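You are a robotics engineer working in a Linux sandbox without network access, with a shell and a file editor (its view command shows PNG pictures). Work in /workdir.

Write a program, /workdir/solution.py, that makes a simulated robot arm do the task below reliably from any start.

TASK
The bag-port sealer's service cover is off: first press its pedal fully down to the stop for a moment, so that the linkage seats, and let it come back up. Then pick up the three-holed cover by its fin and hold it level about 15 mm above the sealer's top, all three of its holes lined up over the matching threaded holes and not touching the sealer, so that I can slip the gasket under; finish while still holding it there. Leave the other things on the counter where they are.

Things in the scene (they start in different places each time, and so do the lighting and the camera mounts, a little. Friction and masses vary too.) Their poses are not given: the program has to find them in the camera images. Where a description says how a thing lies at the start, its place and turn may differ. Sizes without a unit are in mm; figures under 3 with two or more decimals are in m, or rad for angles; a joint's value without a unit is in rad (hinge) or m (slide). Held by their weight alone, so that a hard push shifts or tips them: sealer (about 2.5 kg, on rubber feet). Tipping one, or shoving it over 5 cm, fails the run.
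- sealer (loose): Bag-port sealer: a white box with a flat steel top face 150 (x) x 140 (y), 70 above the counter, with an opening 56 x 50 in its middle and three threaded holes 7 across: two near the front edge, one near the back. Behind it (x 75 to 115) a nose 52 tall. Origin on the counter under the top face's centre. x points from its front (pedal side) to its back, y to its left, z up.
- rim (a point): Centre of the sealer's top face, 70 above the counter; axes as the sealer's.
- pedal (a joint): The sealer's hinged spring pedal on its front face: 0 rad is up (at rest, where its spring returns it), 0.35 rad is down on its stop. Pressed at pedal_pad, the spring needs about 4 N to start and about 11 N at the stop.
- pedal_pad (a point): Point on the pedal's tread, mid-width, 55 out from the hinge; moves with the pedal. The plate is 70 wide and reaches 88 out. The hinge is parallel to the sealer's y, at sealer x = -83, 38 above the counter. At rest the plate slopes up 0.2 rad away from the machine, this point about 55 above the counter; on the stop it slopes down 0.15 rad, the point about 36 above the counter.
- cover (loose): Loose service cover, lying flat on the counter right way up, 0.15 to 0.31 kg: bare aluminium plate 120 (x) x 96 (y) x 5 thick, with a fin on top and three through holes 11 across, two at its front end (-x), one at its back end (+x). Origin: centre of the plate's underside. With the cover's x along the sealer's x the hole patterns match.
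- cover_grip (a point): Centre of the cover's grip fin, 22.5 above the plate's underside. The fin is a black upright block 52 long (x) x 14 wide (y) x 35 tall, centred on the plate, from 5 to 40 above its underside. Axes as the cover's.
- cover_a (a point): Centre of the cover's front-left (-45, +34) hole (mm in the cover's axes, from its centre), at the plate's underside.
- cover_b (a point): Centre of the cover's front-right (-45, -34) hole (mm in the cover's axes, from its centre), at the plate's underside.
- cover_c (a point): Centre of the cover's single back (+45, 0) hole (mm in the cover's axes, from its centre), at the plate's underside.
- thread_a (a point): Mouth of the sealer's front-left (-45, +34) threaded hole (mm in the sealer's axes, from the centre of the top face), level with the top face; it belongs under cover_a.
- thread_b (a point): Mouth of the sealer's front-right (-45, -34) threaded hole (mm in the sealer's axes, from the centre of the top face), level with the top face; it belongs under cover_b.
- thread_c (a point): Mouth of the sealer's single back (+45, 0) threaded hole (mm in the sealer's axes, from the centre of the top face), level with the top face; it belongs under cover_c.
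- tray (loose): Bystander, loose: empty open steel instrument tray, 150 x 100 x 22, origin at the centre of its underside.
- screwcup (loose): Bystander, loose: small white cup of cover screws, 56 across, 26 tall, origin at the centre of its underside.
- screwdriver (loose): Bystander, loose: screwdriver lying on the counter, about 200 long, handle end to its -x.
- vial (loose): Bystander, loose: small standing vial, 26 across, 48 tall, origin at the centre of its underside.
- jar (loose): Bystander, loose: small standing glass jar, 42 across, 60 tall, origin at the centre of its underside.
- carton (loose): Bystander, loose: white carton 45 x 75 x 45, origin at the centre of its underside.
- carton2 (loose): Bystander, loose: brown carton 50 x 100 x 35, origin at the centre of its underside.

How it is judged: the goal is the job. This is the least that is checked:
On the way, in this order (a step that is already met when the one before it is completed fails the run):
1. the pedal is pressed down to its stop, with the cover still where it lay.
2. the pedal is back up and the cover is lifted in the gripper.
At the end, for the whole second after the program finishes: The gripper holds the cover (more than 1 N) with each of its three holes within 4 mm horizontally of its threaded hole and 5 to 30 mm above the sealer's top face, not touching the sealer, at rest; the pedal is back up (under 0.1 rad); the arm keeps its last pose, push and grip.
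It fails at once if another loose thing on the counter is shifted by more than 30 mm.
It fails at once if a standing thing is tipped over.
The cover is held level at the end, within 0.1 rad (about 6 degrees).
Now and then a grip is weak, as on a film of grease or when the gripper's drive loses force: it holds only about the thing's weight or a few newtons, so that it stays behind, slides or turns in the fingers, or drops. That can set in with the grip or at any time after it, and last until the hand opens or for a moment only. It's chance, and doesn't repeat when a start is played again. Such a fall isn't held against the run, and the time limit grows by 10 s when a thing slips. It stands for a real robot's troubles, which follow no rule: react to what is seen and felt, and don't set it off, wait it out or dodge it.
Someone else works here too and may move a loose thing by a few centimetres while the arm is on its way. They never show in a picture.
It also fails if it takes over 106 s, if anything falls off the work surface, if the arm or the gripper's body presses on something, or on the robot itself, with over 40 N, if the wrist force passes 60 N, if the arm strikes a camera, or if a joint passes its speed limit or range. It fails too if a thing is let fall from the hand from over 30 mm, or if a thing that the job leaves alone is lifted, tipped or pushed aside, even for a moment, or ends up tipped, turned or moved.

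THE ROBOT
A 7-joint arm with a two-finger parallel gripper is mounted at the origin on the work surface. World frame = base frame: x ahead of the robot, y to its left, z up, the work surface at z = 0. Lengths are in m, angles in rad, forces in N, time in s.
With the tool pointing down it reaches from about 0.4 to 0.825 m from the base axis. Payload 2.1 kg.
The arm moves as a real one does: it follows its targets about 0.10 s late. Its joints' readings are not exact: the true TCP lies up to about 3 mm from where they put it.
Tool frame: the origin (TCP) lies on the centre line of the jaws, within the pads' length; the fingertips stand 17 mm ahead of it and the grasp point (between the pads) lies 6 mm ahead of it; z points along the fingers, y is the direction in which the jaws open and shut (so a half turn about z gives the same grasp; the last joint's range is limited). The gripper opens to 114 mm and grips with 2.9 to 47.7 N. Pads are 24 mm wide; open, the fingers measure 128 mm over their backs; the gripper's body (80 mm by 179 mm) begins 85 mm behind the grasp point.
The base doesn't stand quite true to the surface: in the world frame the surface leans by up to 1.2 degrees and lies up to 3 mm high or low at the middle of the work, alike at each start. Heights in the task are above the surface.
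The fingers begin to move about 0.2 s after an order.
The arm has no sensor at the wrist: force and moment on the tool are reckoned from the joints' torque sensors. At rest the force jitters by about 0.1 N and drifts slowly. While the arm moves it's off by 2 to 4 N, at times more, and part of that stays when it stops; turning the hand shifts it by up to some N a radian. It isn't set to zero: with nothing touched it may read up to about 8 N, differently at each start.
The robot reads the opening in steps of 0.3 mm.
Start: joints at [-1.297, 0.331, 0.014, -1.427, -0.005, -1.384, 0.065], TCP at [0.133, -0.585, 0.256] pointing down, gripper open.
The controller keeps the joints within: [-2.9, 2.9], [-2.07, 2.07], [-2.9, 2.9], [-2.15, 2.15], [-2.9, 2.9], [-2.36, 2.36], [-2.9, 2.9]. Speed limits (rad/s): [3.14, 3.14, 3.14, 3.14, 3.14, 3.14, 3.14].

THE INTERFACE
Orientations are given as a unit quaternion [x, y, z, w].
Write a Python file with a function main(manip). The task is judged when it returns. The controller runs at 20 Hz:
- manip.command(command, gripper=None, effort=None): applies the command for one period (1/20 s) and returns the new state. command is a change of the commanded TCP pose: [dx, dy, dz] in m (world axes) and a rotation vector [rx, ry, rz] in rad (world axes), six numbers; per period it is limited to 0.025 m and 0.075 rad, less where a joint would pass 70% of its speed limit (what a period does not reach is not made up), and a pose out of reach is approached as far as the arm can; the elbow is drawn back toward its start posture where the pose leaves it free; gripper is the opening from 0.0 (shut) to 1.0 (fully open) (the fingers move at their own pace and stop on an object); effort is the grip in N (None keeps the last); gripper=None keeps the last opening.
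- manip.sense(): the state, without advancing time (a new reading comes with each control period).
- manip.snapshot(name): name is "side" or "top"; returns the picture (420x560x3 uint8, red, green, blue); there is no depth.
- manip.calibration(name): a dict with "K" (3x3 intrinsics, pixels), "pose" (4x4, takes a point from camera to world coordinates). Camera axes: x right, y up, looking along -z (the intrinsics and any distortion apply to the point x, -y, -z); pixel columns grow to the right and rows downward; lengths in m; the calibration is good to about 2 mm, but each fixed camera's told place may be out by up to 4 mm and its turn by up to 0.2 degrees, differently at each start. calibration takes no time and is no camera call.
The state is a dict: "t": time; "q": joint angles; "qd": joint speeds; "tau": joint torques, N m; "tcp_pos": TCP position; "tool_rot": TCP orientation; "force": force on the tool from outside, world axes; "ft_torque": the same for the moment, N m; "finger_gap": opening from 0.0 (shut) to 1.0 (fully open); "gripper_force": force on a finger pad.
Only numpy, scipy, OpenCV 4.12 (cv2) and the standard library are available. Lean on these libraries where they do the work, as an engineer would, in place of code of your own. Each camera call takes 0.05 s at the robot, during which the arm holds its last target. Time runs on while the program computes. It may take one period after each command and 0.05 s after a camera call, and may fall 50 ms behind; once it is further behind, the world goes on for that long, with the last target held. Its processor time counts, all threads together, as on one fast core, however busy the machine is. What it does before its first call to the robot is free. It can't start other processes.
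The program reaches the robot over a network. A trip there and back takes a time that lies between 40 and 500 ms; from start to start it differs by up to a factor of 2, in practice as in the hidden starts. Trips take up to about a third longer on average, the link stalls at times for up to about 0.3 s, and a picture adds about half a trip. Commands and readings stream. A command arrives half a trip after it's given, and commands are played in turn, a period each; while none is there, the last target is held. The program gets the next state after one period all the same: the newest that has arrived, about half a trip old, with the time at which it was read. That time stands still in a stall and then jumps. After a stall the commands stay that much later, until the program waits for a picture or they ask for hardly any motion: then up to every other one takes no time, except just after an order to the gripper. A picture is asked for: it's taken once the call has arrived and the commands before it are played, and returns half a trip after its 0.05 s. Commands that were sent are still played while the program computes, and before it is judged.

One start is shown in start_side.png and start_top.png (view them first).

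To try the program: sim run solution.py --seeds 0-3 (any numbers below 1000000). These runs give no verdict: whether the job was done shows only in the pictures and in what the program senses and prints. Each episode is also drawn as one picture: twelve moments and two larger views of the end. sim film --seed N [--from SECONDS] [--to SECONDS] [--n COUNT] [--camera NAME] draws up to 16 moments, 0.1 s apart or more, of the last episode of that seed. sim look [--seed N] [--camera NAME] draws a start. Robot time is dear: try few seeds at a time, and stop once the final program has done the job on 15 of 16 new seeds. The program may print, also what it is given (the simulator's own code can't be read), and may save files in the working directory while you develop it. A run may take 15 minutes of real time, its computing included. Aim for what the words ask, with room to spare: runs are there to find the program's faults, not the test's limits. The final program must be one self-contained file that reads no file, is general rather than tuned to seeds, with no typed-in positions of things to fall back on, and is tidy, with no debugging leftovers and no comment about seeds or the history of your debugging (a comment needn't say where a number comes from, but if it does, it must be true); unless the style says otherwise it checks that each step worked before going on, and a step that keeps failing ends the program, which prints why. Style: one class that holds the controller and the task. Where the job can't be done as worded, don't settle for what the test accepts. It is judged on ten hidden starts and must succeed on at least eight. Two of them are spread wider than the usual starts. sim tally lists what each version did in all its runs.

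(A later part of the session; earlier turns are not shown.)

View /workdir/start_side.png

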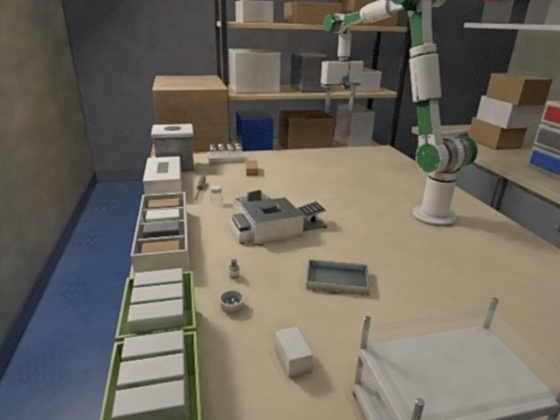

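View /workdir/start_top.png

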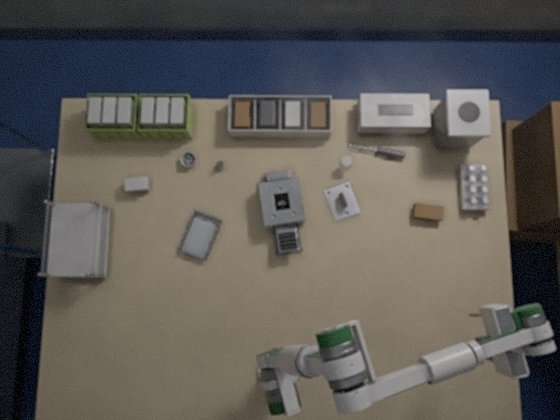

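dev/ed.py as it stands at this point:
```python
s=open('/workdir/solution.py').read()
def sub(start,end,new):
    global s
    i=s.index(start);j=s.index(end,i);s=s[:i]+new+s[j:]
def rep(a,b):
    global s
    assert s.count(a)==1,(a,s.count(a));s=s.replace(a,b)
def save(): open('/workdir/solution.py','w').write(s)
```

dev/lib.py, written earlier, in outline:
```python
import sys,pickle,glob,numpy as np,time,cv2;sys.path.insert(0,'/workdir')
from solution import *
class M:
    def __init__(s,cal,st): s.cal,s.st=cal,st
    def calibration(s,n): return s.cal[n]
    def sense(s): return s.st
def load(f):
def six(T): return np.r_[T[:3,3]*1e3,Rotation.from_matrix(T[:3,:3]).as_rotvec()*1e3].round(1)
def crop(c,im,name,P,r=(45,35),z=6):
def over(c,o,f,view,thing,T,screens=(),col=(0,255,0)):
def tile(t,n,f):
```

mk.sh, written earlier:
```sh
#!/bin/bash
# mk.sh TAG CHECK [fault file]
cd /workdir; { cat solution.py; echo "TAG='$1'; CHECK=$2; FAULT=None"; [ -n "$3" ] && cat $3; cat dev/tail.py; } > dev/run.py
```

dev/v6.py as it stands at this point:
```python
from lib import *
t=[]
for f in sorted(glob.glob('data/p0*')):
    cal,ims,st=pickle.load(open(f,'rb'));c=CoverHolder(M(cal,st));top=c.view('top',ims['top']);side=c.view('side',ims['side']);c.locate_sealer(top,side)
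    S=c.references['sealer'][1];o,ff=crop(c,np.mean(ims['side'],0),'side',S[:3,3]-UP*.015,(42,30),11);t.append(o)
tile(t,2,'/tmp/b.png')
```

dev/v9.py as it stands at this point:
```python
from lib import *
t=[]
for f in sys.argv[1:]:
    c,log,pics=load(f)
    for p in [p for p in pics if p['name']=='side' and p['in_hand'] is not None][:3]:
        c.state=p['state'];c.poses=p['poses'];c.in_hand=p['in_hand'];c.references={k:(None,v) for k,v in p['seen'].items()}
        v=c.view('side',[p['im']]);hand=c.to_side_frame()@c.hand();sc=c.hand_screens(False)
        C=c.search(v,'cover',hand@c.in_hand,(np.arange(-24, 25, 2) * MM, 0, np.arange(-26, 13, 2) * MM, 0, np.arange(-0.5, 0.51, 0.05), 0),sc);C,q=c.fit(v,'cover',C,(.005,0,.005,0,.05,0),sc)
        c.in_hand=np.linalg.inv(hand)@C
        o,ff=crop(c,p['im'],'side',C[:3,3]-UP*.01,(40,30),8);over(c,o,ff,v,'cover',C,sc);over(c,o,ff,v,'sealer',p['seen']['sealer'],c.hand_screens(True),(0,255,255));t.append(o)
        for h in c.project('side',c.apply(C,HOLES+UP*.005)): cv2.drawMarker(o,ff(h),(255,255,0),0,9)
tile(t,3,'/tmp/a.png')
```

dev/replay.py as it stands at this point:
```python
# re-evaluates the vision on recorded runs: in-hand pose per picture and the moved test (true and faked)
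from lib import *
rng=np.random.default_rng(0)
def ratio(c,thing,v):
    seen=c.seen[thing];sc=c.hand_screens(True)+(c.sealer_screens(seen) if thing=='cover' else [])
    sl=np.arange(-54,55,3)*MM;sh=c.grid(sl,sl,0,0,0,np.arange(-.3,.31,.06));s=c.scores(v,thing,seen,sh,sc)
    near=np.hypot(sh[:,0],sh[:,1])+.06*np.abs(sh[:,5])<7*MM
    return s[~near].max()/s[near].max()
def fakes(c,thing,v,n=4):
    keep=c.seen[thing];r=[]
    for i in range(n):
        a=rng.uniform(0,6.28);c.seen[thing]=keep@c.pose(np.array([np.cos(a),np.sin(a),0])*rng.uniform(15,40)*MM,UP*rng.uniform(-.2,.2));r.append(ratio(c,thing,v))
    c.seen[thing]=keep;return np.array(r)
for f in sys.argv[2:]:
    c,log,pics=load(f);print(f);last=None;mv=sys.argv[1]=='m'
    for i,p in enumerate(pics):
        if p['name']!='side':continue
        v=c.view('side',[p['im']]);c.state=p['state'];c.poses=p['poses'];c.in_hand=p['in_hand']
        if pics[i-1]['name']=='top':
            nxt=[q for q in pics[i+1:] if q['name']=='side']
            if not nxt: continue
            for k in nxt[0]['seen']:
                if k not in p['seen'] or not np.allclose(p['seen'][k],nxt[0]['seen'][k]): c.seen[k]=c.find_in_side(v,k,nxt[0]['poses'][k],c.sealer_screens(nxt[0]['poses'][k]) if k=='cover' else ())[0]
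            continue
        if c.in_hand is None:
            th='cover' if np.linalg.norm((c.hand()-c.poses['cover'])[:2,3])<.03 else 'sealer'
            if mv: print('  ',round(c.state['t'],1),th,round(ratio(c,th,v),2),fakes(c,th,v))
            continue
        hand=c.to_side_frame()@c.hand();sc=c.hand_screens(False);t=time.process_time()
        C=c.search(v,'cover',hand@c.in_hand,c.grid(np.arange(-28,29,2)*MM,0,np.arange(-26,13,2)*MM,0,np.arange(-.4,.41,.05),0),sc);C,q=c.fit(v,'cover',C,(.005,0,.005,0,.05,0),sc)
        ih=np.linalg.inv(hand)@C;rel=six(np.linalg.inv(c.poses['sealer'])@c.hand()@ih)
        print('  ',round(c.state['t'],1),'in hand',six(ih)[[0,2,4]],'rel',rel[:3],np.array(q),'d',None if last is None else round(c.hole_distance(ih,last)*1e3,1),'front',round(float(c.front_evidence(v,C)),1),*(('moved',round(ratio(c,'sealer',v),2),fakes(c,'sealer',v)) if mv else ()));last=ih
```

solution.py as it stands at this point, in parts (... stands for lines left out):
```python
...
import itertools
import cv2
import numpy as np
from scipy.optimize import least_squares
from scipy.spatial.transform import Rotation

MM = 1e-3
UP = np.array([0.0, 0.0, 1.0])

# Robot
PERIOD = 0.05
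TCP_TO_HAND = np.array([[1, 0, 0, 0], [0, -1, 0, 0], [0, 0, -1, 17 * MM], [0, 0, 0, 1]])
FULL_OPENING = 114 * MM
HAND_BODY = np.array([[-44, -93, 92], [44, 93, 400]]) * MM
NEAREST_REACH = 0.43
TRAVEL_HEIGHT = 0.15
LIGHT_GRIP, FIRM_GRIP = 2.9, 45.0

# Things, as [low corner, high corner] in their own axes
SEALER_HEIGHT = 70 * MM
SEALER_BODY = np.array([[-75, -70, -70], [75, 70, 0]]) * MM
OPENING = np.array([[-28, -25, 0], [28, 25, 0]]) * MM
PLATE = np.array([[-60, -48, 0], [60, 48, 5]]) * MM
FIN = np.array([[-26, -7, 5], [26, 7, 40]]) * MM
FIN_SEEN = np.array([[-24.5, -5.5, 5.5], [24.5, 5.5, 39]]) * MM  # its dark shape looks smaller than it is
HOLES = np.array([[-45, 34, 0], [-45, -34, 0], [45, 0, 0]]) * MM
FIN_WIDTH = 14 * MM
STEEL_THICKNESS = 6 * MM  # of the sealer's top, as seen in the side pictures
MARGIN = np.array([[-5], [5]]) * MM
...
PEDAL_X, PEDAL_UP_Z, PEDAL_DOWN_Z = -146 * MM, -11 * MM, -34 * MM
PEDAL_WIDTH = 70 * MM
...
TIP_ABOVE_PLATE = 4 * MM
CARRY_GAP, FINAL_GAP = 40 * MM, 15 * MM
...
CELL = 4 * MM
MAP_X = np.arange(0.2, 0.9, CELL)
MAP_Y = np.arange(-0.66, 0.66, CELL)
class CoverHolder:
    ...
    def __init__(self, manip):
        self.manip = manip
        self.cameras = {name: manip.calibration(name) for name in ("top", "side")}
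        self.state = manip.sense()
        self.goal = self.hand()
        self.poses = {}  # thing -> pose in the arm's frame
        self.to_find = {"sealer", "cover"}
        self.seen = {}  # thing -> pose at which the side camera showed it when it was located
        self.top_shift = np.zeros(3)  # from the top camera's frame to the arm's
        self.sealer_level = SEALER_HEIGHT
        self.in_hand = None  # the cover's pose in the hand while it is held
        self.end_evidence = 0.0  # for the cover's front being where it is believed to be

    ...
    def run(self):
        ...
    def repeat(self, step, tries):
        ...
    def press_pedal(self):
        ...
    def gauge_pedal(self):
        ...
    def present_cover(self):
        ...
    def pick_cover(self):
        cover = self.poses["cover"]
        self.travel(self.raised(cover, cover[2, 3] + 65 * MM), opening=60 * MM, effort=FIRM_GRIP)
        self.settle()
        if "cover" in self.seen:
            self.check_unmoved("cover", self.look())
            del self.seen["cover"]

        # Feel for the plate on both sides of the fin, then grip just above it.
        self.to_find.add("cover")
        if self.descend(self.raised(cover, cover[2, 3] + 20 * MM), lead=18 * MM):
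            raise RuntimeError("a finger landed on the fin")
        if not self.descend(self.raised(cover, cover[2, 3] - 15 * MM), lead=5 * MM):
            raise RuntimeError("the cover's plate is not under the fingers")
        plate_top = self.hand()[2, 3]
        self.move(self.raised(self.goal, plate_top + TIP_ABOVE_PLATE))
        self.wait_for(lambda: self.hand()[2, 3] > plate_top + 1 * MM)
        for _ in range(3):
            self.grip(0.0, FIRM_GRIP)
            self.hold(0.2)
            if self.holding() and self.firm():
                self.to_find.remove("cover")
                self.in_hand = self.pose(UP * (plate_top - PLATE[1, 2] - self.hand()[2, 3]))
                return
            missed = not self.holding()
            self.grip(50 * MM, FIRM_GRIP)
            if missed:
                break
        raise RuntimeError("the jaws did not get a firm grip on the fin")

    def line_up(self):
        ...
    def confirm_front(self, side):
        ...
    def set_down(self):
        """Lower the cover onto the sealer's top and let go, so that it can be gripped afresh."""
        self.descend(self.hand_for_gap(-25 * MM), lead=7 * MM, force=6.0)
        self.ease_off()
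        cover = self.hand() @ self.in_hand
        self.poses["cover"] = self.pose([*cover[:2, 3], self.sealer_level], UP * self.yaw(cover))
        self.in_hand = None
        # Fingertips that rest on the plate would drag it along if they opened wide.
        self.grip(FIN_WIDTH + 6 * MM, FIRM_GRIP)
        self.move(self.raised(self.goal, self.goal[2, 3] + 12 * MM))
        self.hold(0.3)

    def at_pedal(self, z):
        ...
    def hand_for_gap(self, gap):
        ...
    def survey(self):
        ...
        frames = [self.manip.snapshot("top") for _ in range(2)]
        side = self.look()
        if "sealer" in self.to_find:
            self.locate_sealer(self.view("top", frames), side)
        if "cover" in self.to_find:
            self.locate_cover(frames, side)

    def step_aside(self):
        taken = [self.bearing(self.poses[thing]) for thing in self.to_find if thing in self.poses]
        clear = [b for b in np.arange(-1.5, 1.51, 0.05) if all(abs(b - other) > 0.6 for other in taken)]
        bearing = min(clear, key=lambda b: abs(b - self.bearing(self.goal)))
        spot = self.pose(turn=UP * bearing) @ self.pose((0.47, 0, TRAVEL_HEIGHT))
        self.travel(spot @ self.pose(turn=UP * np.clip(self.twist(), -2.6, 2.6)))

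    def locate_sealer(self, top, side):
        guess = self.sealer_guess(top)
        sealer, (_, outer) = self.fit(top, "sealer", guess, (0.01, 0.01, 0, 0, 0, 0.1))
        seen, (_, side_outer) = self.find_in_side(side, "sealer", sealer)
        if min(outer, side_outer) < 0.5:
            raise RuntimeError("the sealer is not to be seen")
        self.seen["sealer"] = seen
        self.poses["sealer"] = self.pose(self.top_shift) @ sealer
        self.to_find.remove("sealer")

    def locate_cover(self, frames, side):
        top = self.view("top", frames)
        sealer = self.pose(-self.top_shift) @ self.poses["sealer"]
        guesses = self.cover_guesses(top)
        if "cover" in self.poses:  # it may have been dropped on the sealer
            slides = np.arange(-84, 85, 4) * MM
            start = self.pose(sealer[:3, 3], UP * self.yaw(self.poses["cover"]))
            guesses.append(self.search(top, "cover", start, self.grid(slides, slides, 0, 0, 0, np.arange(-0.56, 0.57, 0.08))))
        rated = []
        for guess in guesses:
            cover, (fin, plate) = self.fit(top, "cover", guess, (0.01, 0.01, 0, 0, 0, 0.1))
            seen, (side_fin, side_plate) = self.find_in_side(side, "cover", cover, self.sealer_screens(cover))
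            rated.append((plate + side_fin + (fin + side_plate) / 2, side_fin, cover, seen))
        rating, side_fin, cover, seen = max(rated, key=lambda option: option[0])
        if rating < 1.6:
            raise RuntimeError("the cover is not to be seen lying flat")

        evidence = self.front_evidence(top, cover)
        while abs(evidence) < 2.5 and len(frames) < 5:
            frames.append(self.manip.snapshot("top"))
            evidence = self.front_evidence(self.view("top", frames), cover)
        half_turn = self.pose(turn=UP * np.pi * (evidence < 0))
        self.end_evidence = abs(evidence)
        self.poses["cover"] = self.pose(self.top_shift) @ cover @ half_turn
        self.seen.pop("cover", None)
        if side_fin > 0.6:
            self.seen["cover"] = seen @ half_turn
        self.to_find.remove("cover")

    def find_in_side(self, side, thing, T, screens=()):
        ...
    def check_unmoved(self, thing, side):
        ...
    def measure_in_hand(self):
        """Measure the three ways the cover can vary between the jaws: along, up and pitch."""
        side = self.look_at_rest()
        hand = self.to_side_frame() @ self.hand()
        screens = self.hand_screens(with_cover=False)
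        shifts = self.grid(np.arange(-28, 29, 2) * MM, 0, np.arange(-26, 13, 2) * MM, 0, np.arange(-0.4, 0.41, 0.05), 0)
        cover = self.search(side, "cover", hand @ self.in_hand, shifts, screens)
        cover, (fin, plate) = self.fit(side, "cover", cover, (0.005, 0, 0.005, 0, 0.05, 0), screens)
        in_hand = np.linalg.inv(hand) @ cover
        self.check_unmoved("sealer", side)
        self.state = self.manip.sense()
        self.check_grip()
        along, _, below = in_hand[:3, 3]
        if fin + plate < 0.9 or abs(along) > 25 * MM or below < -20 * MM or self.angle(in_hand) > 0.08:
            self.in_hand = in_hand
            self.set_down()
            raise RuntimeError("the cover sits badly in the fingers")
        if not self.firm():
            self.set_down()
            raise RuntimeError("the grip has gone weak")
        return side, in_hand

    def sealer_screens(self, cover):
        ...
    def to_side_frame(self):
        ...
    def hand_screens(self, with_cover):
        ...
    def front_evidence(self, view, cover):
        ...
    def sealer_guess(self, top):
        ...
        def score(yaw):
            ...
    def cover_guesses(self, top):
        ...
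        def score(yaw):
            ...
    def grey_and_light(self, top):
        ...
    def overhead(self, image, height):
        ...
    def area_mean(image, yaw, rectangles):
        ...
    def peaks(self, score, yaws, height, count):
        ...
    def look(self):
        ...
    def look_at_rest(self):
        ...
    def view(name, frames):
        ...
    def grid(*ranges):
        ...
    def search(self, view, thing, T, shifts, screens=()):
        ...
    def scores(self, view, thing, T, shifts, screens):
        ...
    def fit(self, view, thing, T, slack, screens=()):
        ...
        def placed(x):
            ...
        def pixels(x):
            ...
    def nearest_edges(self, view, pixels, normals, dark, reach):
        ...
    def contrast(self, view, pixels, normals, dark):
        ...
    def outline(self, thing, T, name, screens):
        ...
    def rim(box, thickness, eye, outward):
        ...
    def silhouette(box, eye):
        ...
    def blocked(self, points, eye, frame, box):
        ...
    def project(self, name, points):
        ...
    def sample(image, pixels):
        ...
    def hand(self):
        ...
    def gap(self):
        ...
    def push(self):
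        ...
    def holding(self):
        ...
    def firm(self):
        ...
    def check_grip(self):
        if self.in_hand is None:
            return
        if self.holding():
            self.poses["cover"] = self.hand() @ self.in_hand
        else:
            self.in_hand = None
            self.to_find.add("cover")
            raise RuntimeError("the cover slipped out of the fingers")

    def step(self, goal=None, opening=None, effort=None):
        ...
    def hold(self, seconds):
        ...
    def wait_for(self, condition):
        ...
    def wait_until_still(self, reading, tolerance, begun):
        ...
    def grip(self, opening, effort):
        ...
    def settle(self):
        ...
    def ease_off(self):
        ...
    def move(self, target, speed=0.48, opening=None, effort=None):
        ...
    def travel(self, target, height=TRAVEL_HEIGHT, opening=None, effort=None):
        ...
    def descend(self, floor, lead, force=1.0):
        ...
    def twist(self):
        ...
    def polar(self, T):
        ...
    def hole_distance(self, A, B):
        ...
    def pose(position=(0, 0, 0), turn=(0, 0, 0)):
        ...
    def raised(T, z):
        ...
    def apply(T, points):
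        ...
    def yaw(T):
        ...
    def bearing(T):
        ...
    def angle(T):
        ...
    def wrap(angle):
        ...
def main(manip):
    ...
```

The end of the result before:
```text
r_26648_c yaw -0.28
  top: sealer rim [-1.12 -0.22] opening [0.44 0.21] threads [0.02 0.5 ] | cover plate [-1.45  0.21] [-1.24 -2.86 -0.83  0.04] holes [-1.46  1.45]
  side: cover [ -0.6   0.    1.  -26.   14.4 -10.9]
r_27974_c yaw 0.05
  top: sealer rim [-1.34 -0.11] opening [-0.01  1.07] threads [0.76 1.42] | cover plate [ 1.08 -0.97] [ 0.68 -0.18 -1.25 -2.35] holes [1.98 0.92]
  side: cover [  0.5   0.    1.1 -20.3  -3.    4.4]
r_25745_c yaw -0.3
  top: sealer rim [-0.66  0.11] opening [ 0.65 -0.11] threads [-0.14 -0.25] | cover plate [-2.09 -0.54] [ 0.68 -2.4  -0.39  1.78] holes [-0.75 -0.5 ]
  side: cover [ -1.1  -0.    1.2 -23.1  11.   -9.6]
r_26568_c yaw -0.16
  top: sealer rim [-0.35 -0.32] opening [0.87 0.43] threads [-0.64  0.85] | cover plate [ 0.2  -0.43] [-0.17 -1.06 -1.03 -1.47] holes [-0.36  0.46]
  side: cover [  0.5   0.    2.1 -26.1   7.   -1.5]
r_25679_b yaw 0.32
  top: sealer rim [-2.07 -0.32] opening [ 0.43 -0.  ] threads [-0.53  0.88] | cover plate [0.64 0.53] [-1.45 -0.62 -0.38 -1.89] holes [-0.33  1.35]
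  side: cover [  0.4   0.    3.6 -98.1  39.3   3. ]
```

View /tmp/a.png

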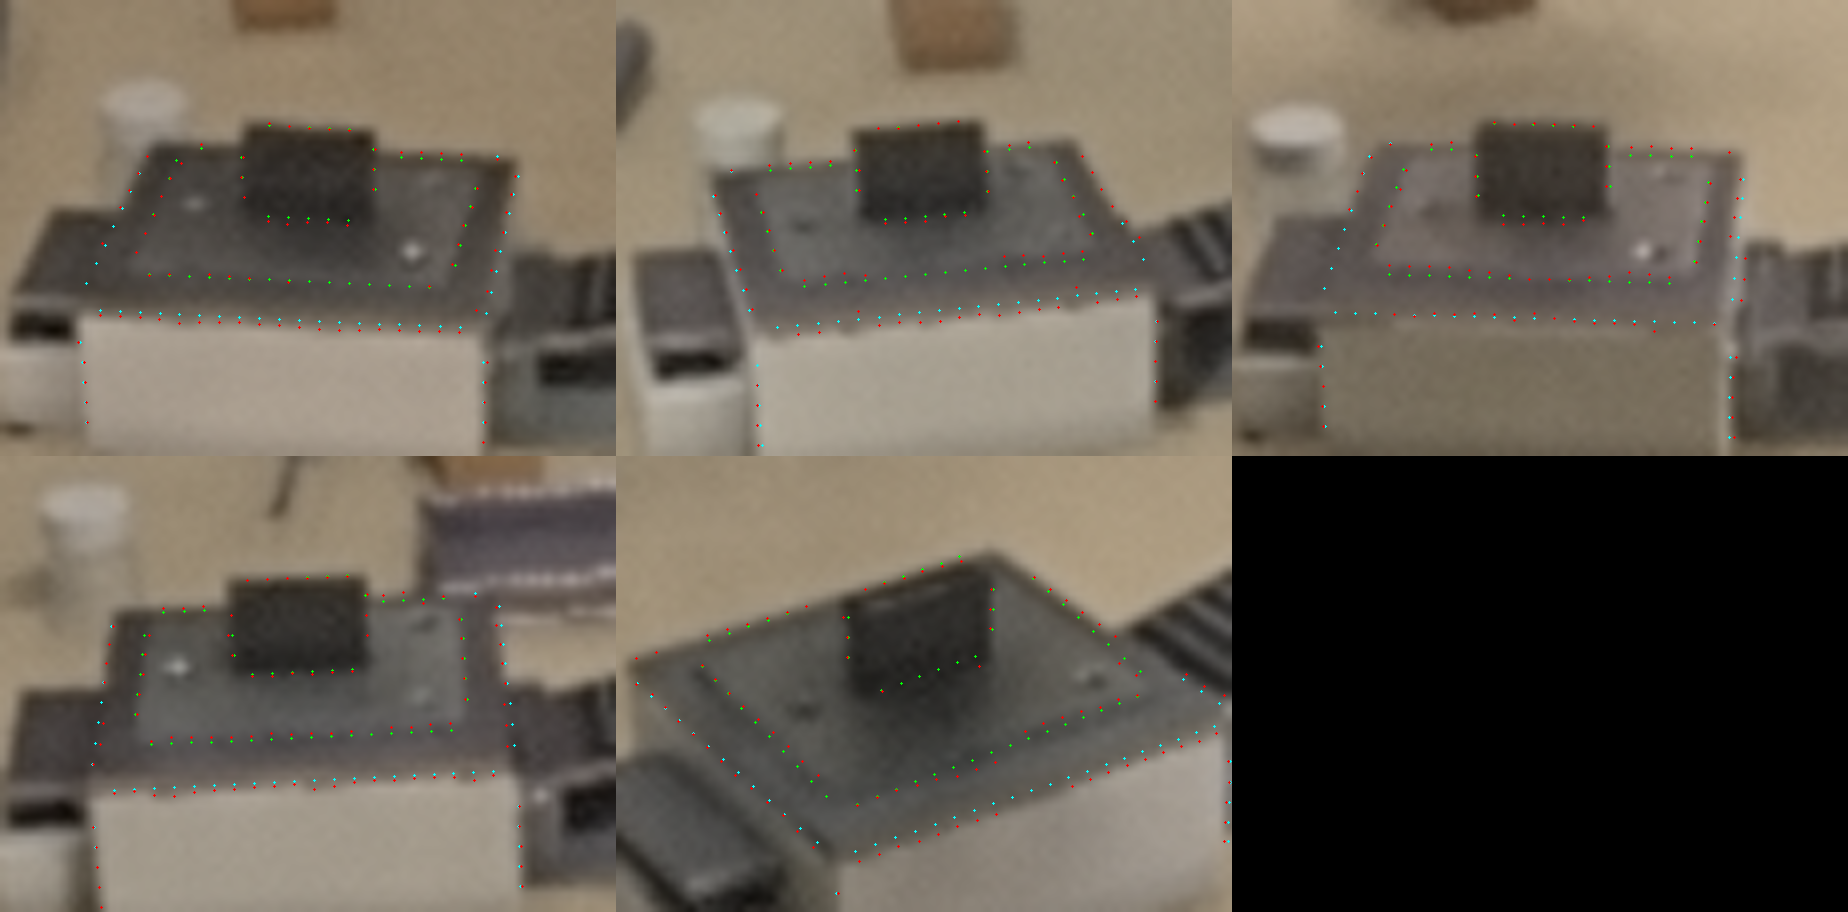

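```bash
cd /workdir; python3 - <<'E'
import sys;sys.path.insert(0,'/workdir/dev')
from ed import *
rep('''TCP_TO_HAND = np.array([[1, 0, 0, 0], [0, -1, 0, 0], [0, 0, -1, 17 * MM], [0, 0, 0, 1]])
''','''JAW_TURN = -0.013  # true yaw of the jaws minus their reading, measured on top pictures of the set-down cover
TCP_TO_HAND = np.eye(4)
TCP_TO_HAND[:3, :3] = Rotation.from_euler("XZ", [np.pi, JAW_TURN]).as_matrix()
TCP_TO_HAND[2, 3] = 17 * MM
''')
save()
E
cat > dev/f1.py <<'E'
def FAULT(c):
    # first grip: let go just after lift-off; second grip: let go just above the sealer
    st=dict(n=0,k=0)
    def hook(g,e):
        if c.in_hand is not None and st['k']==0:
            z=(c.goal@c.in_hand)[2,3]; d=np.linalg.norm((c.goal-c.poses['sealer'])[:2,3])
            if (st['n']==0 and z>c.z0+.008) or (st['n']==1 and d<.03 and z<c.sealer_level+.024): st['k']=10; st['n']+=1; print('  FAULT drop')
        if c.in_hand is None: c.z0=c.goal[2,3]-.009
        if st['k']>0:
            st['k']-=1; return (0.2 if st['k'] else 0.),e
        return g,e
    return hook
E
cat > dev/f2.py <<'E'
def FAULT(c):
    # wrong front/back belief, then a sealer that is not where it is believed to be
    st=dict(n=0)
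    def hook(g,e):
        if st['n']==0 and c.top_shift.any():
            H=c.pose(turn=UP*np.pi); c.poses['cover']=c.poses['cover']@H; c.seen['cover']=c.seen['cover']@H; c.end_evidence=.3; st['n']=1; print('  FAULT flip')
        return g,e
    return hook
E
cat > dev/f3.py <<'E'
def FAULT(c):
    st=dict(n=0)
    def hook(g,e):
        if (st['n']==0 and 'cover' in c.poses and c.state['t']>4) or (st['n']==1 and c.in_hand is not None):
            H=c.pose((.008,.024*(1-2*st['n']),0),UP*.05); c.poses['sealer']=c.poses['sealer']@H; c.seen['sealer']=c.seen['sealer']@H; st['n']+=1; print('  FAULT sealer')
        return g,e
    return hook
E
for k in 1 2 3; do dev/mk.sh f$k 0 dev/f$k.py; cp dev/run.py dev/run$k.py; done
(sim run dev/run1.py --seeds 6 >/tmp/o1 &  sim run dev/run2.py --seeds 7 >/tmp/o2 & sim run dev/run3.py --seeds 8 >/tmp/o3 & wait); cat /tmp/o1 /tmp/o2 /tmp/o3
```

```text
seed 6: ran (97.55 s, 7.63 s of it while the program computed)
  peaks (forces smoothed over 0.04 s; joint_speed as a share of its limit): {'wrist_N': 26.11, 'joint_speed': 0.33}
  printed:
      [1.3] front top 3.56
      [15.2] pressed; level 65.7
      [24.5] front top 3.35
      [24.5] gauged [0.38 4.55 0.  ] sealer [604.7 -37.5  65.7   0.    0.  -84.2] side-top [ 0.3 -3.  -0.3 26.9 -3.6  1. ]
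      [24.5] pick [ 472.3  387.1    0.     0.     0.  -441.8] twist -1.13
      [36.4] picked [-0.  -0.  -9.6  0.   0.   0. ] z 16.2
      FAULT drop
    37.1 s, present_cover: the cover slipped out of the fingers
      [40.5] front top 2.46
      [40.5] front top 2.64
      [40.5] pick [ 479.4  384.5    0.     0.     0.  -418.3] twist -1.09
      [51.4] picked [-0.  -0.  -9.3  0.   0.   0. ] z 15.8
      [55.6] in hand [ -5.2  -0.  -11.9  -0.    8.3   0. ] q [1. 1.]
      [55.6] front side 3.33
      FAULT drop
    56.5 s, present_cover: the cover slipped out of the fingers
    60.0 s, present_cover: the cover is not to be seen lying flat
      [62.3] front top 1.18
      [62.3] front top 1.39
      [62.3] front top 1.21
      [62.3] front top 1.08
      [62.3] pick [588.4 -15.6  65.7   0.    0.  -74.8] twist -0.05
    75.5 s, present_cover: the jaws did not get a firm grip on the fin
      [79.0] front top 6.19
      [79.0] pick [416.3 242.2   0.    0.    0.  405.8] twist -0.12
      [89.1] picked [-0.  -0.  -9.8  0.   0.   0. ] z 13.3
      [93.2] in hand [  0.6   0.  -11.2  -0.    3.3  -0. ] q [1.   0.64]
      [93.2] front side 3.26
      [96.1] in hand [  0.7   0.  -12.5  -0.   -7.7  -0. ] q [1. 1.]
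    Done: the cover is held lined up over the sealer.
      finished at 96.1
      file r_29374_f1
seed 6 drawn, picture: /workdir/pics/film_35_6.png
1 run
seed 7: ran (74.68 s, 3.82 s of it while the program computed)
  peaks (forces smoothed over 0.04 s; joint_speed as a share of its limit): {'wrist_N': 22.7, 'joint_speed': 0.28}
  printed:
      [2.0] front top -6.56
      [19.5] pressed; level 68.3
      [30.8] front top -5.64
      [30.8] gauged [0.86 4.54 0.  ] sealer [ 634.2   50.9   68.3    0.     0.  -187.4] side-top [ 2.2 -3.9 -1.4 12.4  5.5 -1.4]
      [30.8] pick [  552.7  -242.7     0.     -0.     -0.  -2103.4] twist -1.69
      FAULT flip
      [46.6] picked [-0.  -0.  -9.1  0.   0.   0. ] z 2.3
    59.3 s, present_cover: the grip has gone weak
      [59.3] pick [ 634.8   50.6   68.3    0.     0.  -187.8] twist -0.27
      [68.0] picked [-0.  -0.  -9.5  0.   0.   0. ] z 79.2
      [70.7] in hand [ -3.2   0.  -17.   -0.  -14.2   0. ] q [1. 1.]
      [70.7] front side 3.83
      [73.1] in hand [ -3.2   0.  -16.8  -0.   -5.1   0. ] q [1. 1.]
    Done: the cover is held lined up over the sealer.
      finished at 73.1
      file r_25405_f2
seed 7 drawn, picture: /workdir/pics/film_34_7.png
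1 run
seed 8: ran (84.82 s, 6.42 s of it while the program computed)
  peaks (forces smoothed over 0.04 s; joint_speed as a share of its limit): {'wrist_N': 25.2, 'joint_speed': 0.23}; upsets: ['cover was moved 16 mm at 42.3 s']
  printed:
      [2.1] front top 6.09
      FAULT sealer
    10.0 s, press_pedal: the sealer has been moved
      [27.6] pressed; level 67.4
      [38.8] front top 5.43
      [38.8] gauged [-0.36  1.82  0.  ] sealer [557.4  45.3  67.4   0.    0.  195.7] side-top [-0.8 -2.2  4.3 38.6 -0.   7.3]
      [38.8] pick [ 499.2  297.7    0.     0.     0.  1426.1] twist 0.89
    45.4 s, present_cover: the cover has been moved
      [50.0] front top 5.71
      [50.0] pick [ 508.4  310.6    0.     0.     0.  1420.9] twist 0.87
      [62.7] picked [-0. -0. -9.  0.  0.  0.] z 13.3
      FAULT sealer
    67.2 s, present_cover: the sealer has been moved
      [76.2] in hand [ 1.   0.  -9.9  0.  45.6 -0. ] q [1.  0.8]
      [76.2] front side 3.27
      [78.8] in hand [ -0.1   0.  -10.9  -0.   15.9  -0. ] q [1.   0.88]
      [81.0] in hand [  0.6   0.  -10.7  -0.   44.6   0. ] q [1.   0.76]
      [81.0] front side 2.17
      [83.3] in hand [  0.1   0.  -10.9   0.   21.3   0. ] q [1.   0.88]
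    Done: the cover is held lined up over the sealer.
      finished at 83.3
      file r_28773_f3
seed 8 drawn, picture: /workdir/pics/film_33_8.png
1 run
```

```bash
cd /workdir; sim film --seed 6 --from 55.6 --to 57.2 --n 12 --camera side; python3 -c "
import sys;sys.path.insert(0,'dev')
from lib import *
c,log,pics=load('r_25405_f2');dump(c,log,45,73,8)
c,log,pics=load('r_29374_f1');t=[]
for p in pics:
    if 57<p['state']['t']<61: t.append(cv2.resize(p['im'][110:350,130:450],None,fx=2,fy=2,interpolation=cv2.INTER_CUBIC))
tile(t[1:3],2,'/tmp/b.png')
"; sed -i 's/c.references={k:(None,v) for k,v in p\[.seen.\].items()}/c.seen=p["seen"]/; s/(np.arange(-24, 25, 2) \* MM, 0, np.arange(-26, 13, 2) \* MM, 0, np.arange(-0.5, 0.51, 0.05), 0)/c.grid&/; s/is not None\]\[:3\]/is not None][-3:]/' dev/v9.py; python3 dev/v9.py r_25405_f2 r_28773_f3; ls -t pics | head -1
```

View /tmp/a.png

View /tmp/b.png

```text
picture: /workdir/pics/part_0_6.png
45.05 [ 552.68 -242.71    2.21] [-1.54  0.59 -2.8 ] [ 0.2 -5.2 -0.9] 60.0 0.0
45.48 [ 552.68 -242.71    2.21] [-0.66  0.23 -0.49] [ 0.7 -4.4 -1.5] 60.0 0.0
45.86 [ 552.68 -242.71    2.21] [-0.46  0.18 -0.24] [ 1.3 -4.4 -1.6] 51.7 0.0
46.22 [ 552.68 -242.71    2.21] [-0.45  0.25  0.04] [ 1.3 -4.2 -3.3] 13.8 44.7
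46.67 [ 552.68 -242.71    3.51] [ 0.44 -0.09 -1.2 ] [ 0.6 -4.3 -3.3] 13.8 44.7
47.05 [ 552.68 -242.71   70.56] [  0.34  -0.09 -68.28] [ 0.4 -4.3 -3.3] 13.8 44.7
47.47 [ 552.9  -242.33  117.42] [ -1.78   0.25 -78.45] [-0.9 -4.  -2.8] 13.8 44.7
47.84 [ 567.59 -215.22  117.42] [-16.07 -27.3  -11.53] [-0.6 -3.3 -2.8] 13.8 44.7
48.27 [ 594.14 -155.25  117.42] [-36.59 -78.33  -0.27] [ 1.  -6.9 -2.4] 13.8 44.7
48.67 [617.73 -78.15 117.42] [ -37.09 -109.07   -0.46] [-0.3 -4.2 -1.2] 13.8 44.7
49.07 [630.53  -4.11 117.42] [ -22.61 -111.13    1.72] [ 0.4 -2.4 -1.4] 14.1 17.1
49.47 [634.03  43.89 117.42] [ -6.68 -80.81   2.73] [-0.3 -1.7 -1. ] 14.1 17.1
49.85 [634.23  50.92 117.42] [  1.09 -26.69   2.75] [-2.2 -1.7 -1.6] 14.1 17.1
50.2 [634.23  50.92 117.42] [1.51 0.45 2.15] [-2.  -3.7 -1.4] 14.1 17.1
50.67 [634.23  50.92 117.42] [ 0.07 -1.53  0.06] [-3.2 -0.3 -0.9] 14.1 17.1
51.06 [634.23  50.92 117.42] [-0.08  0.72  0.02] [-2.9  0.4 -0.4] 14.1 17.1
52.46 [634.23  50.92 116.55] [0.02 0.01 0.9 ] [-2.5 -0.2 -0.3] 14.1 17.1
52.91 [634.23  50.92 110.45] [0.02 0.01 7.  ] [-2.5 -0.1 -0.6] 14.1 17.1
53.29 [634.23  50.92 107.33] [1.47 0.15 6.38] [-4.8  0.5  0.3] 14.1 17.1
53.71 [634.23  50.92 103.94] [0.43 0.07 5.82] [-5.2 -0.6  1.2] 14.1 17.1
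54.11 [634.23  50.92  99.49] [0.02 0.02 5.37] [-2.8 -0.3  0.4] 14.1 17.1
54.46 [634.23  50.92  95.49] [0.06 0.02 6.12] [-3.1 -0.6 -0.4] 14.1 17.1
54.82 [634.23  50.92  90.9 ] [-0.04  0.02  6.62] [-3.5 -0.3 -2.5] 14.1 17.1
55.31 [634.23  50.92  87.3 ] [0.08 0.01 6.1 ] [-1.9 -0.2 -1.1] 14.1 17.1
55.71 [634.23  50.92  83.51] [-0.    0.01  6.19] [-1.3  0.9 -0.3] 14.1 17.1
56.1 [634.23  50.92  79.65] [-0.02  0.01  6.21] [-2.4  0.1 -1.3] 14.1 17.1
56.47 [634.23  50.92  75.93] [0.04 0.   6.46] [-2.4  0.  -0.3] 14.1 17.1
56.91 [634.23  50.92  72.52] [ 0.16 -0.06  6.69] [-3.5  0.1  2.9] 14.1 17.1
57.31 [634.23  50.92  69.07] [ 0.58 -0.17  5.62] [-2.3  1.6  5.1] 14.1 18.2
57.71 [634.23  50.92  74.59] [ 0.53 -0.37 -0.5 ] [-1.8  1.1 10.5] 14.1 17.5
58.11 [634.23  50.92  74.59] [ 1.14 -0.48 -0.61] [-3.   0.6 13.6] 14.4 16.2
58.43 [634.23  50.92  74.59] [ 0.7  -2.67 -0.4 ] [-2.8 -0.9  8.1] 19.0 4.3
58.9 [634.23  50.92  78.81] [ 0.59 -3.19 -4.59] [-2.4 -0.8  6.5] 20.1 3.7
59.27 [634.23  50.92  86.59] [  0.55  -3.19 -12.34] [-1.9 -0.9  6.7] 20.1 3.5
59.71 [634.66  50.64 123.22] [ -1.09   0.76 -38.76] [-1.9 -1.8 -1. ] 20.1 0.0
60.11 [634.78  50.56 133.31] [ -0.41   0.54 -27.51] [-2.1 -1.4 -0.6] 29.3 0.0
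60.5 [634.78  50.56 133.31] [0.04 0.54 0.49] [-2.7  0.2 -1.5] 60.0 0.0
60.86 [634.78  50.56 131.06] [-0.03  0.34  2.68] [-3.1 -0.  -1.8] 60.0 0.0
61.27 [634.78  50.56 115.75] [-0.04 -0.2  18.03] [-3.6 -0.6 -2.4] 60.0 0.0
61.71 [634.78  50.56 109.92] [ 1.19 -0.88  9.91] [-1.6  0.4 -0. ] 60.0 0.0
62.07 [634.78  50.56  98.06] [ 0.38 -0.11 17.7 ] [-1.8 -0.5  0.3] 60.0 0.0
62.51 [634.78  50.56  88.31] [-0.28  0.05 10.24] [-1.9 -1.2  0.5] 60.0 0.0
62.84 [634.78  50.56  88.31] [ 0.1  -0.02  6.76] [-2.4 -1.7  1.7] 60.0 0.0
63.26 [634.78  50.56  86.44] [-0.05 -0.05  1.79] [-2.1  0.9  2.4] 60.0 0.0
63.67 [634.78  50.56  83.23] [-0.04 -0.01  5.  ] [-1.7  1.1  2.8] 60.0 0.0
64.11 [634.78  50.56  79.73] [-0.02  0.01  3.65] [-2.   0.4  1.1] 60.0 0.0
64.51 [634.78  50.56  77.65] [ 0.03 -0.02  3.73] [-1.7 -0.2  2.1] 60.0 0.0
64.88 [634.78  50.56  73.25] [-0.   -0.    4.99] [-2.5  0.1  0.4] 60.0 0.0
65.31 [634.78  50.56  71.34] [0.02 0.   3.4 ] [-1.2 -0.5  3.5] 60.0 0.7
65.63 [634.78  50.56  78.74] [ 0.07 -0.   -4.14] [-3.  -1.2  6.9] 60.0 3.0
66.09 [634.78  50.56  78.74] [ 0.02 -0.01 -4.12] [-2.6 -0.4  5.2] 60.0 2.5
66.47 [634.78  50.56  78.74] [-2.07 -0.37 -3.2 ] [-2.  -1.2 -0.1] 60.0 0.0
66.88 [634.78  50.56  78.74] [-0.17 -0.12 -0.2 ] [-3.5 -0.4 -0.7] 60.0 0.0
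67.29 [634.78  50.56  78.74] [ 0.01 -0.06  0.02] [-3.6 -0.6 -1.3] 56.3 0.0
67.7 [634.78  50.56  78.74] [0.37 0.18 0.46] [-3.6 -0.5 -0.7] 13.8 44.7
68.09 [634.78  50.56  78.74] [0.22 0.16 0.46] [-3.8 -0.7 -0.9] 13.8 44.7
68.51 [634.25  50.91 116.44] [  0.76  -0.18 -37.22] [-3.6 -1.2 -1.1] 13.8 44.7
68.9 [634.23  50.92 117.77] [ -0.02  -0.46 -14.65] [-1.9 -0.5 -2.9] 13.8 45.0
69.29 [634.23  50.92 117.77] [0.01 0.04 0.28] [-1.  -2.1 -1.7] 13.8 45.0
70.88 [634.89  50.8  114.3 ] [-0.55  0.07  3.72] [-1.  -1.1 -2.3] 13.8 45.0
71.27 [637.56  50.29 100.24] [-3.23  0.58 17.78] [-0.7 -0.7 -2.2] 13.8 45.0
71.65 [637.56  50.29 100.24] [-0.52 -0.31  0.24] [-2.9 -1.4  0.4] 13.8 45.0
part_0_6.png
```

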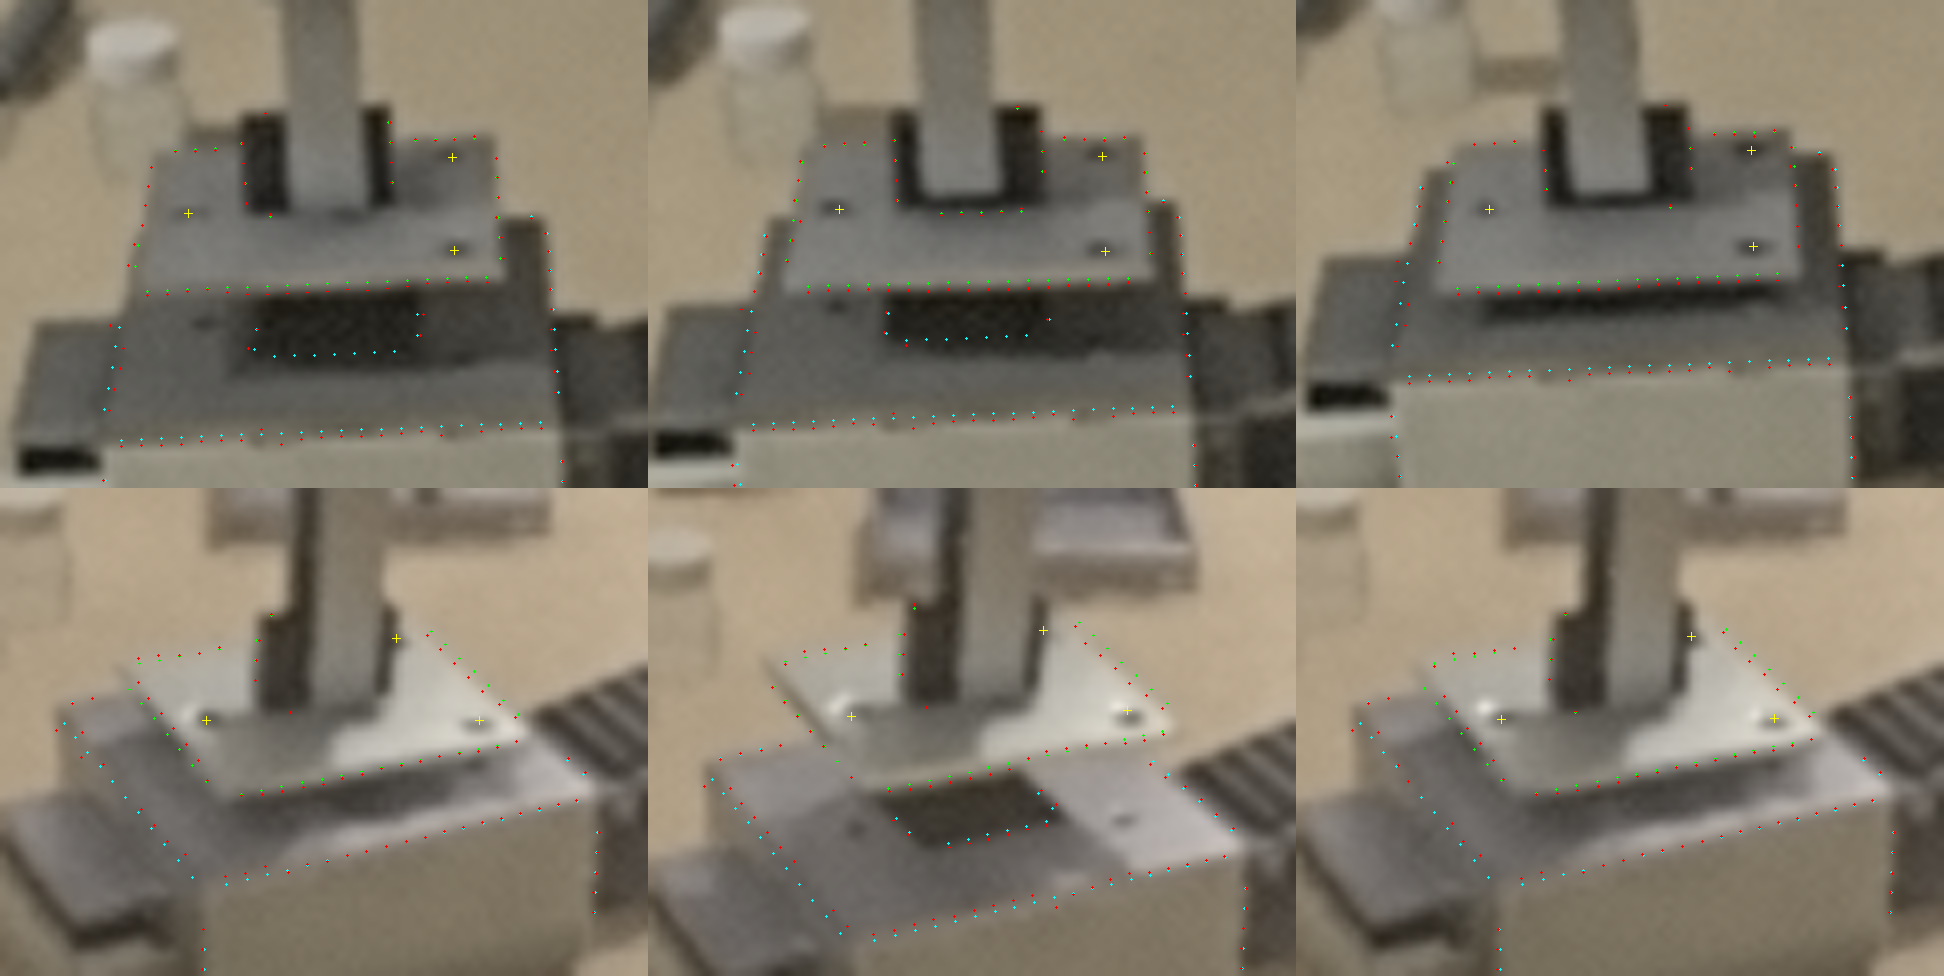

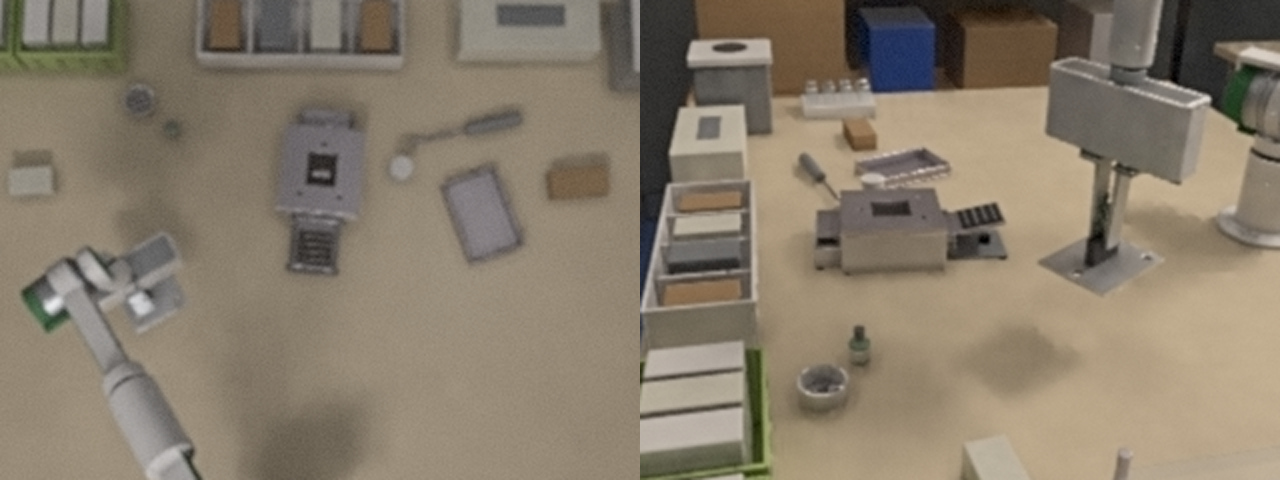

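```bash
cd /workdir; python3 - <<'E'
import sys;sys.path.insert(0,'/workdir/dev')
from ed import *
sub('    def step_aside','    def locate_sealer','''    def step_aside(self):
        """Swing to the nearest bearing from which the arm hides neither thing."""
        def crowding(bearing):
            return max(0, *(self.berth - abs(bearing - self.bearing(T)) for T in self.poses.values()))

        bearing = min(np.arange(-1.5, 1.51, 0.05), key=lambda b: (crowding(b), abs(b - self.bearing(self.goal))))
        spot = self.pose(turn=UP * bearing) @ self.pose((0.47, 0, TRAVEL_HEIGHT))
        self.travel(spot @ self.pose(turn=UP * np.clip(self.twist(), -2.6, 2.6)))

''')
rep('''        self.sealer_level = SEALER_HEIGHT
''','''        self.sealer_level = SEALER_HEIGHT
        self.berth = 0.6  # bearing kept between the arm and the things while looking
''')
rep('''        if min(outer, side_outer) < 0.5:
''','''        if min(outer, side_outer) < 0.45:
            self.berth += 0.3
''')
sub('    def locate_cover','        evidence = self.front_evidence(top','''    def cover_candidates(self, top, side):
        """Places where the cover may lie, each as (rating, pose in the top view, pose in the side view)."""
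        guesses = self.cover_guesses(top)
        if self.picked:  # it may have been dropped on the sealer
            slides = np.arange(-84, 85, 4) * MM
            start = self.pose(self.poses["sealer"][:3, 3] - self.top_shift, UP * self.yaw(self.poses["cover"]))
            guesses.append(self.search(top, "cover", start, self.grid(slides, slides, 0, 0, 0, np.arange(-0.56, 0.57, 0.08))))
        for guess in guesses:
            cover, (fin, plate) = self.fit(top, "cover", guess, (0.01, 0.01, 0, 0, 0, 0.1))
            screens = self.hand_screens(with_cover=False) + self.sealer_screens(cover)
            seen, (side_fin, side_plate) = self.find_in_side(side, "cover", cover, screens)
            yield plate + side_fin + (fin + side_plate) / 2, cover, seen

    def locate_cover(self, frames, side):
        top = self.view("top", frames)
        rating, cover, seen = max(self.cover_candidates(top, side), key=lambda candidate: candidate[0])
        if rating < 1.6:
            self.berth += 0.3
            raise RuntimeError("the cover is not to be seen lying flat")

''')
rep('''        self.seen.pop("cover", None)
        if side_fin > 0.6:
            self.seen["cover"] = seen @ half_turn
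''','''        self.seen["cover"] = seen @ half_turn
''')
rep('''        self.in_hand = None  # the''','''        self.picked = False
        self.in_hand = None  # the''')
rep('''                self.to_find.remove("cover")
                self.in_hand =''','''                self.to_find.remove("cover")
                self.picked = True
                self.in_hand =''')
rep('''        if self.holding():
            self.poses''','''        if self.gap() > FIN_WIDTH - 4 * MM:
            self.poses''')
rep('''        self.travel(self.raised(cover, cover[2, 3] + 65 * MM), opening=60 * MM, effort=FIRM_GRIP)
        self.settle()
''','''        astride = self.hole_distance(self.goal, cover) < 35 * MM
        self.travel(self.raised(cover, cover[2, 3] + (20 if astride else 65) * MM), opening=60 * MM, effort=FIRM_GRIP)
        self.settle()
''')
rep('''        self.descend(self.hand_for_gap(-25 * MM), lead=7 * MM, force=6.0)
''','''        if not self.descend(self.hand_for_gap(5 * MM), lead=12 * MM, force=6.0):
            self.descend(self.hand_for_gap(-25 * MM), lead=6 * MM, force=6.0)
''')
rep('np.arange(-0.4, 0.41, 0.05), 0)','np.arange(-0.4, 0.41, 0.08), 0)')
rep('(0.005, 0, 0.005, 0, 0.05, 0)','(0.005, 0, 0.005, 0, 0.02, 0)')
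rep('self.angle(in_hand) > 0.08','self.angle(in_hand) > 0.12')
save()
E
sed -i 's/np.arange(-.4,.41,.05)/np.arange(-.4,.41,.08)/; s/(.005,0,.005,0,.05,0)/(.005,0,.005,0,.02,0)/' dev/replay.py dev/v9.py
cat > dev/v12.py <<'E'
from lib import *
def show(c,top,side):
    return ' | '.join(f"{r:.2f} {six(T)[[0,1,2]].round().astype(int)}" for r,T,_ in c.cover_candidates(top,side))
for f in sorted(glob.glob('data/p0*')):
    cal,ims,st=pickle.load(open(f,'rb'));c=CoverHolder(M(cal,st));side=c.view('side',ims['side']);top=c.view('top',ims['top'][:2]);c.locate_sealer(top,side);c.picked=True;c.poses['cover']=c.poses['sealer']
    print(show(c,top,side))
for f in 'r_26648_c r_27974_c r_25745_c r_26568_c r_25679_b r_27176_a r_25679_a'.split():
    c,log,pics=load(f);p=pics[-1];c.poses=p['poses'];c.state=p['state'];c.picked=True;k=[i for i,q in enumerate(pics) if q['name']=='top'][:2]
    keep=c.poses['cover'];c.sealer_level=c.poses['sealer'][2,3];c.locate_sealer(c.view('top',[pics[i]['im'] for i in k]),c.view('side',[[q for q in pics if q['name']=='side'][0]['im']]))
    top=c.view('top',[q['im'] for q in pics[-3:-1]]);print('on sealer',show(c,top,c.view('side',[p['im']])),c.front_evidence(top,list(c.cover_candidates(top,c.view('side',[p['im']])))[-1][1]))
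E
OMP_NUM_THREADS=1 python3 dev/v12.py; python3 dev/replay.py n r_28773_f3 r_26648_b r_29374_f1
```

```text
2.67 [ 494 -267    0] | 1.28 [436 113   0] | 0.82 [890 599   0] | 1.54 [542 116  70]
3.00 [ 524 -369    0] | 1.27 [486 118   0] | 1.89 [898 404   0] | 1.55 [579  48  70]
2.55 [ 553 -248    0] | 0.92 [509  80   0] | 1.30 [ 698 -357    0] | 1.30 [615  26  70]
2.93 [ 490 -337    0] | 1.17 [490 -48   0] | 2.02 [890 397   0] | 1.74 [586 -96  70]
2.92 [477 397   0] | 1.18 [472 -35   0] | 1.18 [ 655 -354    0] | 2.08 [570 -90  70]
2.55 [403 293   0] | 1.35 [453  87   0] | 2.09 [902 400   0] | 1.28 [551  26  70]
2.46 [543 279   0] | 1.39 [ 479 -126    0] | 1.16 [ 866 -646    0] | 1.75 [584 -82  70]
2.89 [402 370   0] | 1.35 [508  -8   0] | 1.93 [893 400   0] | 1.27 [606  -3  70]
2.56 [ 408 -391    0] | 1.35 [518 -23   0] | 0.87 [ 897 -377    0] | 1.23 [638 -40  70]
2.72 [ 481 -323    0] | 1.47 [501  66   0] | 1.14 [ 593 -627    0] | 1.29 [608  28  70]
2.76 [471 204   0] | 1.27 [456  34   0] | 2.09 [893 404   0] | 1.60 [576 -34  70]
2.98 [ 544 -181    0] | 0.96 [494 133   0] | 1.04 [ 905 -358    0] | 1.35 [603  86  70]
2.70 [ 489 -338    0] | 0.89 [505 -81   0] | 0.77 [886 526   0] | 1.77 [618 -66  70]
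2.82 [579 350   0] | 1.46 [428  48   0] | 0.76 [556 512   0] | 1.35 [528  95  70]
3.00 [500 296   0] | 1.43 [432  21   0] | 2.06 [893 397   0] | 1.76 [539  61  70]
2.89 [387 378   0] | 0.61 [ 895 -369    0] | 0.89 [ 890 -438    0] | 1.74 [593 -72  70]
2.80 [ 445 -245    0] | 1.42 [463  71   0] | 0.77 [884 532   0] | 1.37 [570  30  70]
2.73 [ 451 -240    0] | 2.15 [892 400   0] | 1.03 [893 528   0] | 1.62 [620 -27  70]
2.17 [470 380   0] | 1.95 [903 400   0] | 1.42 [889 445   0] | 1.69 [578 -61  70]
2.99 [508 301   0] | 1.92 [902 406   0] | 1.57 [901 461   0] | 1.63 [565  15  70]
on sealer 1.09 [532 -24   0] | 0.91 [ 397 -388    0] | 0.44 [ 442 -326    0] | 2.81 [649 -63  67] 7.1504154
on sealer 0.66 [ 426 -344    0] | 0.85 [ 369 -414    0] | 1.10 [506 -91   0] | 2.90 [636 -88  65] 7.7073464
on sealer 1.27 [490 -50   0] | 0.79 [ 399 -357    0] | 0.76 [ 374 -410    0] | 2.80 [606 -80  65] 9.893129
on sealer 1.49 [507  -9   0] | 1.66 [ 408 -362    0] | 1.87 [893 400   0] | 2.95 [636 -28  66] 7.6702943
on sealer 1.01 [437 112   0] | 0.76 [890 598   0] | 0.89 [295 510   0] | 2.56 [555 143  69] 6.344406
on sealer 0.94 [ 458 -269    0] | 1.33 [488 118   0] | 1.92 [898 404   0] | 2.88 [602  67  69] 7.4811316
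on sealer 1.02 [429 112   0] | 0.87 [296 510   0] | 0.74 [890 598   0] | 2.61 [556 144  68] 7.132494
r_28773_f3
   67.2 in hand [16.9  3.8 55.5] rel [10.  23.5 52.8] [0.78 0.8 ] d None front 1.9
   75.9 in hand [  1.1 -10.2  37.7] rel [ 1.   0.  38.9] [1.   0.89] d 21.6 front 3.5
   78.5 in hand [ -0.1 -11.   15.3] rel [-1.2  0.  13.8] [1.   0.85] d 2.2 front 5.0
   80.8 in hand [  0.7 -10.4  43.9] rel [-0.1 -0.  39.7] [1.   0.76] d 2.1 front 2.2
   83.1 in hand [  0.1 -11.   14.9] rel [-0.6  0.  14.5] [1.   0.91] d 2.1 front 5.2
r_26648_b
   56.0 in hand [ 8.8 -7.8  2.3] rel [ 8.7 -0.1 34.3] [1. 1.] d None front 1.5
   58.8 in hand [ 9.  -7.4 -1. ] rel [ 0.1 -0.1 14.9] [1.  0.9] d 0.6 front 2.7
   60.6 in hand [ 8.1 -7.6  1.6] rel [-2.2 -0.1 14.3] [1.   0.93] d 1.0 front 3.2
   72.1 in hand [ 3.8 -6.7  2.3] rel [ 4.  -0.1 34.3] [1.   0.97] d 4.4 front 1.8
   74.1 in hand [ 4.3 -6.  -9.6] rel [ 0.5 -0.1 15.4] [1.   0.84] d 1.3 front 0.9
   75.9 in hand [ 3.5 -6.9  8.2] rel [-1.6 -0.1 13.4] [1.   0.97] d 1.9 front 2.3
   88.5 in hand [ 1.6 -6.3 16.5] rel [ 1.7  0.  34.7] [1. 1.] d 2.1 front 1.3
   90.5 in hand [ 2.2 -6.4 10.5] rel [ 0.9 -0.1 14.2] [1.   0.84] d 0.7 front 1.8
   92.3 in hand [ 1.3 -6.8 21.9] rel [-1.7 -0.  13.7] [1.   0.97] d 1.3 front 0.9
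   104.4 in hand [ 1.  -5.8  8.1] rel [ 1.1 -0.  34.8] [1. 1.] d 1.6 front 1.5
r_29374_f1
   55.4 in hand [ -5.2 -12.    8.1] rel [-5.3 -0.1 37.3] [1. 1.] d None front 3.4
   93.1 in hand [  0.6 -11.5   2.4] rel [ 0.5 -0.  38.4] [1.   0.88] d 5.8 front 3.3
   95.8 in hand [  0.7 -12.7  -6.1] rel [-0.  -0.  13.6] [1.   0.97] d 1.6 front 4.2
```

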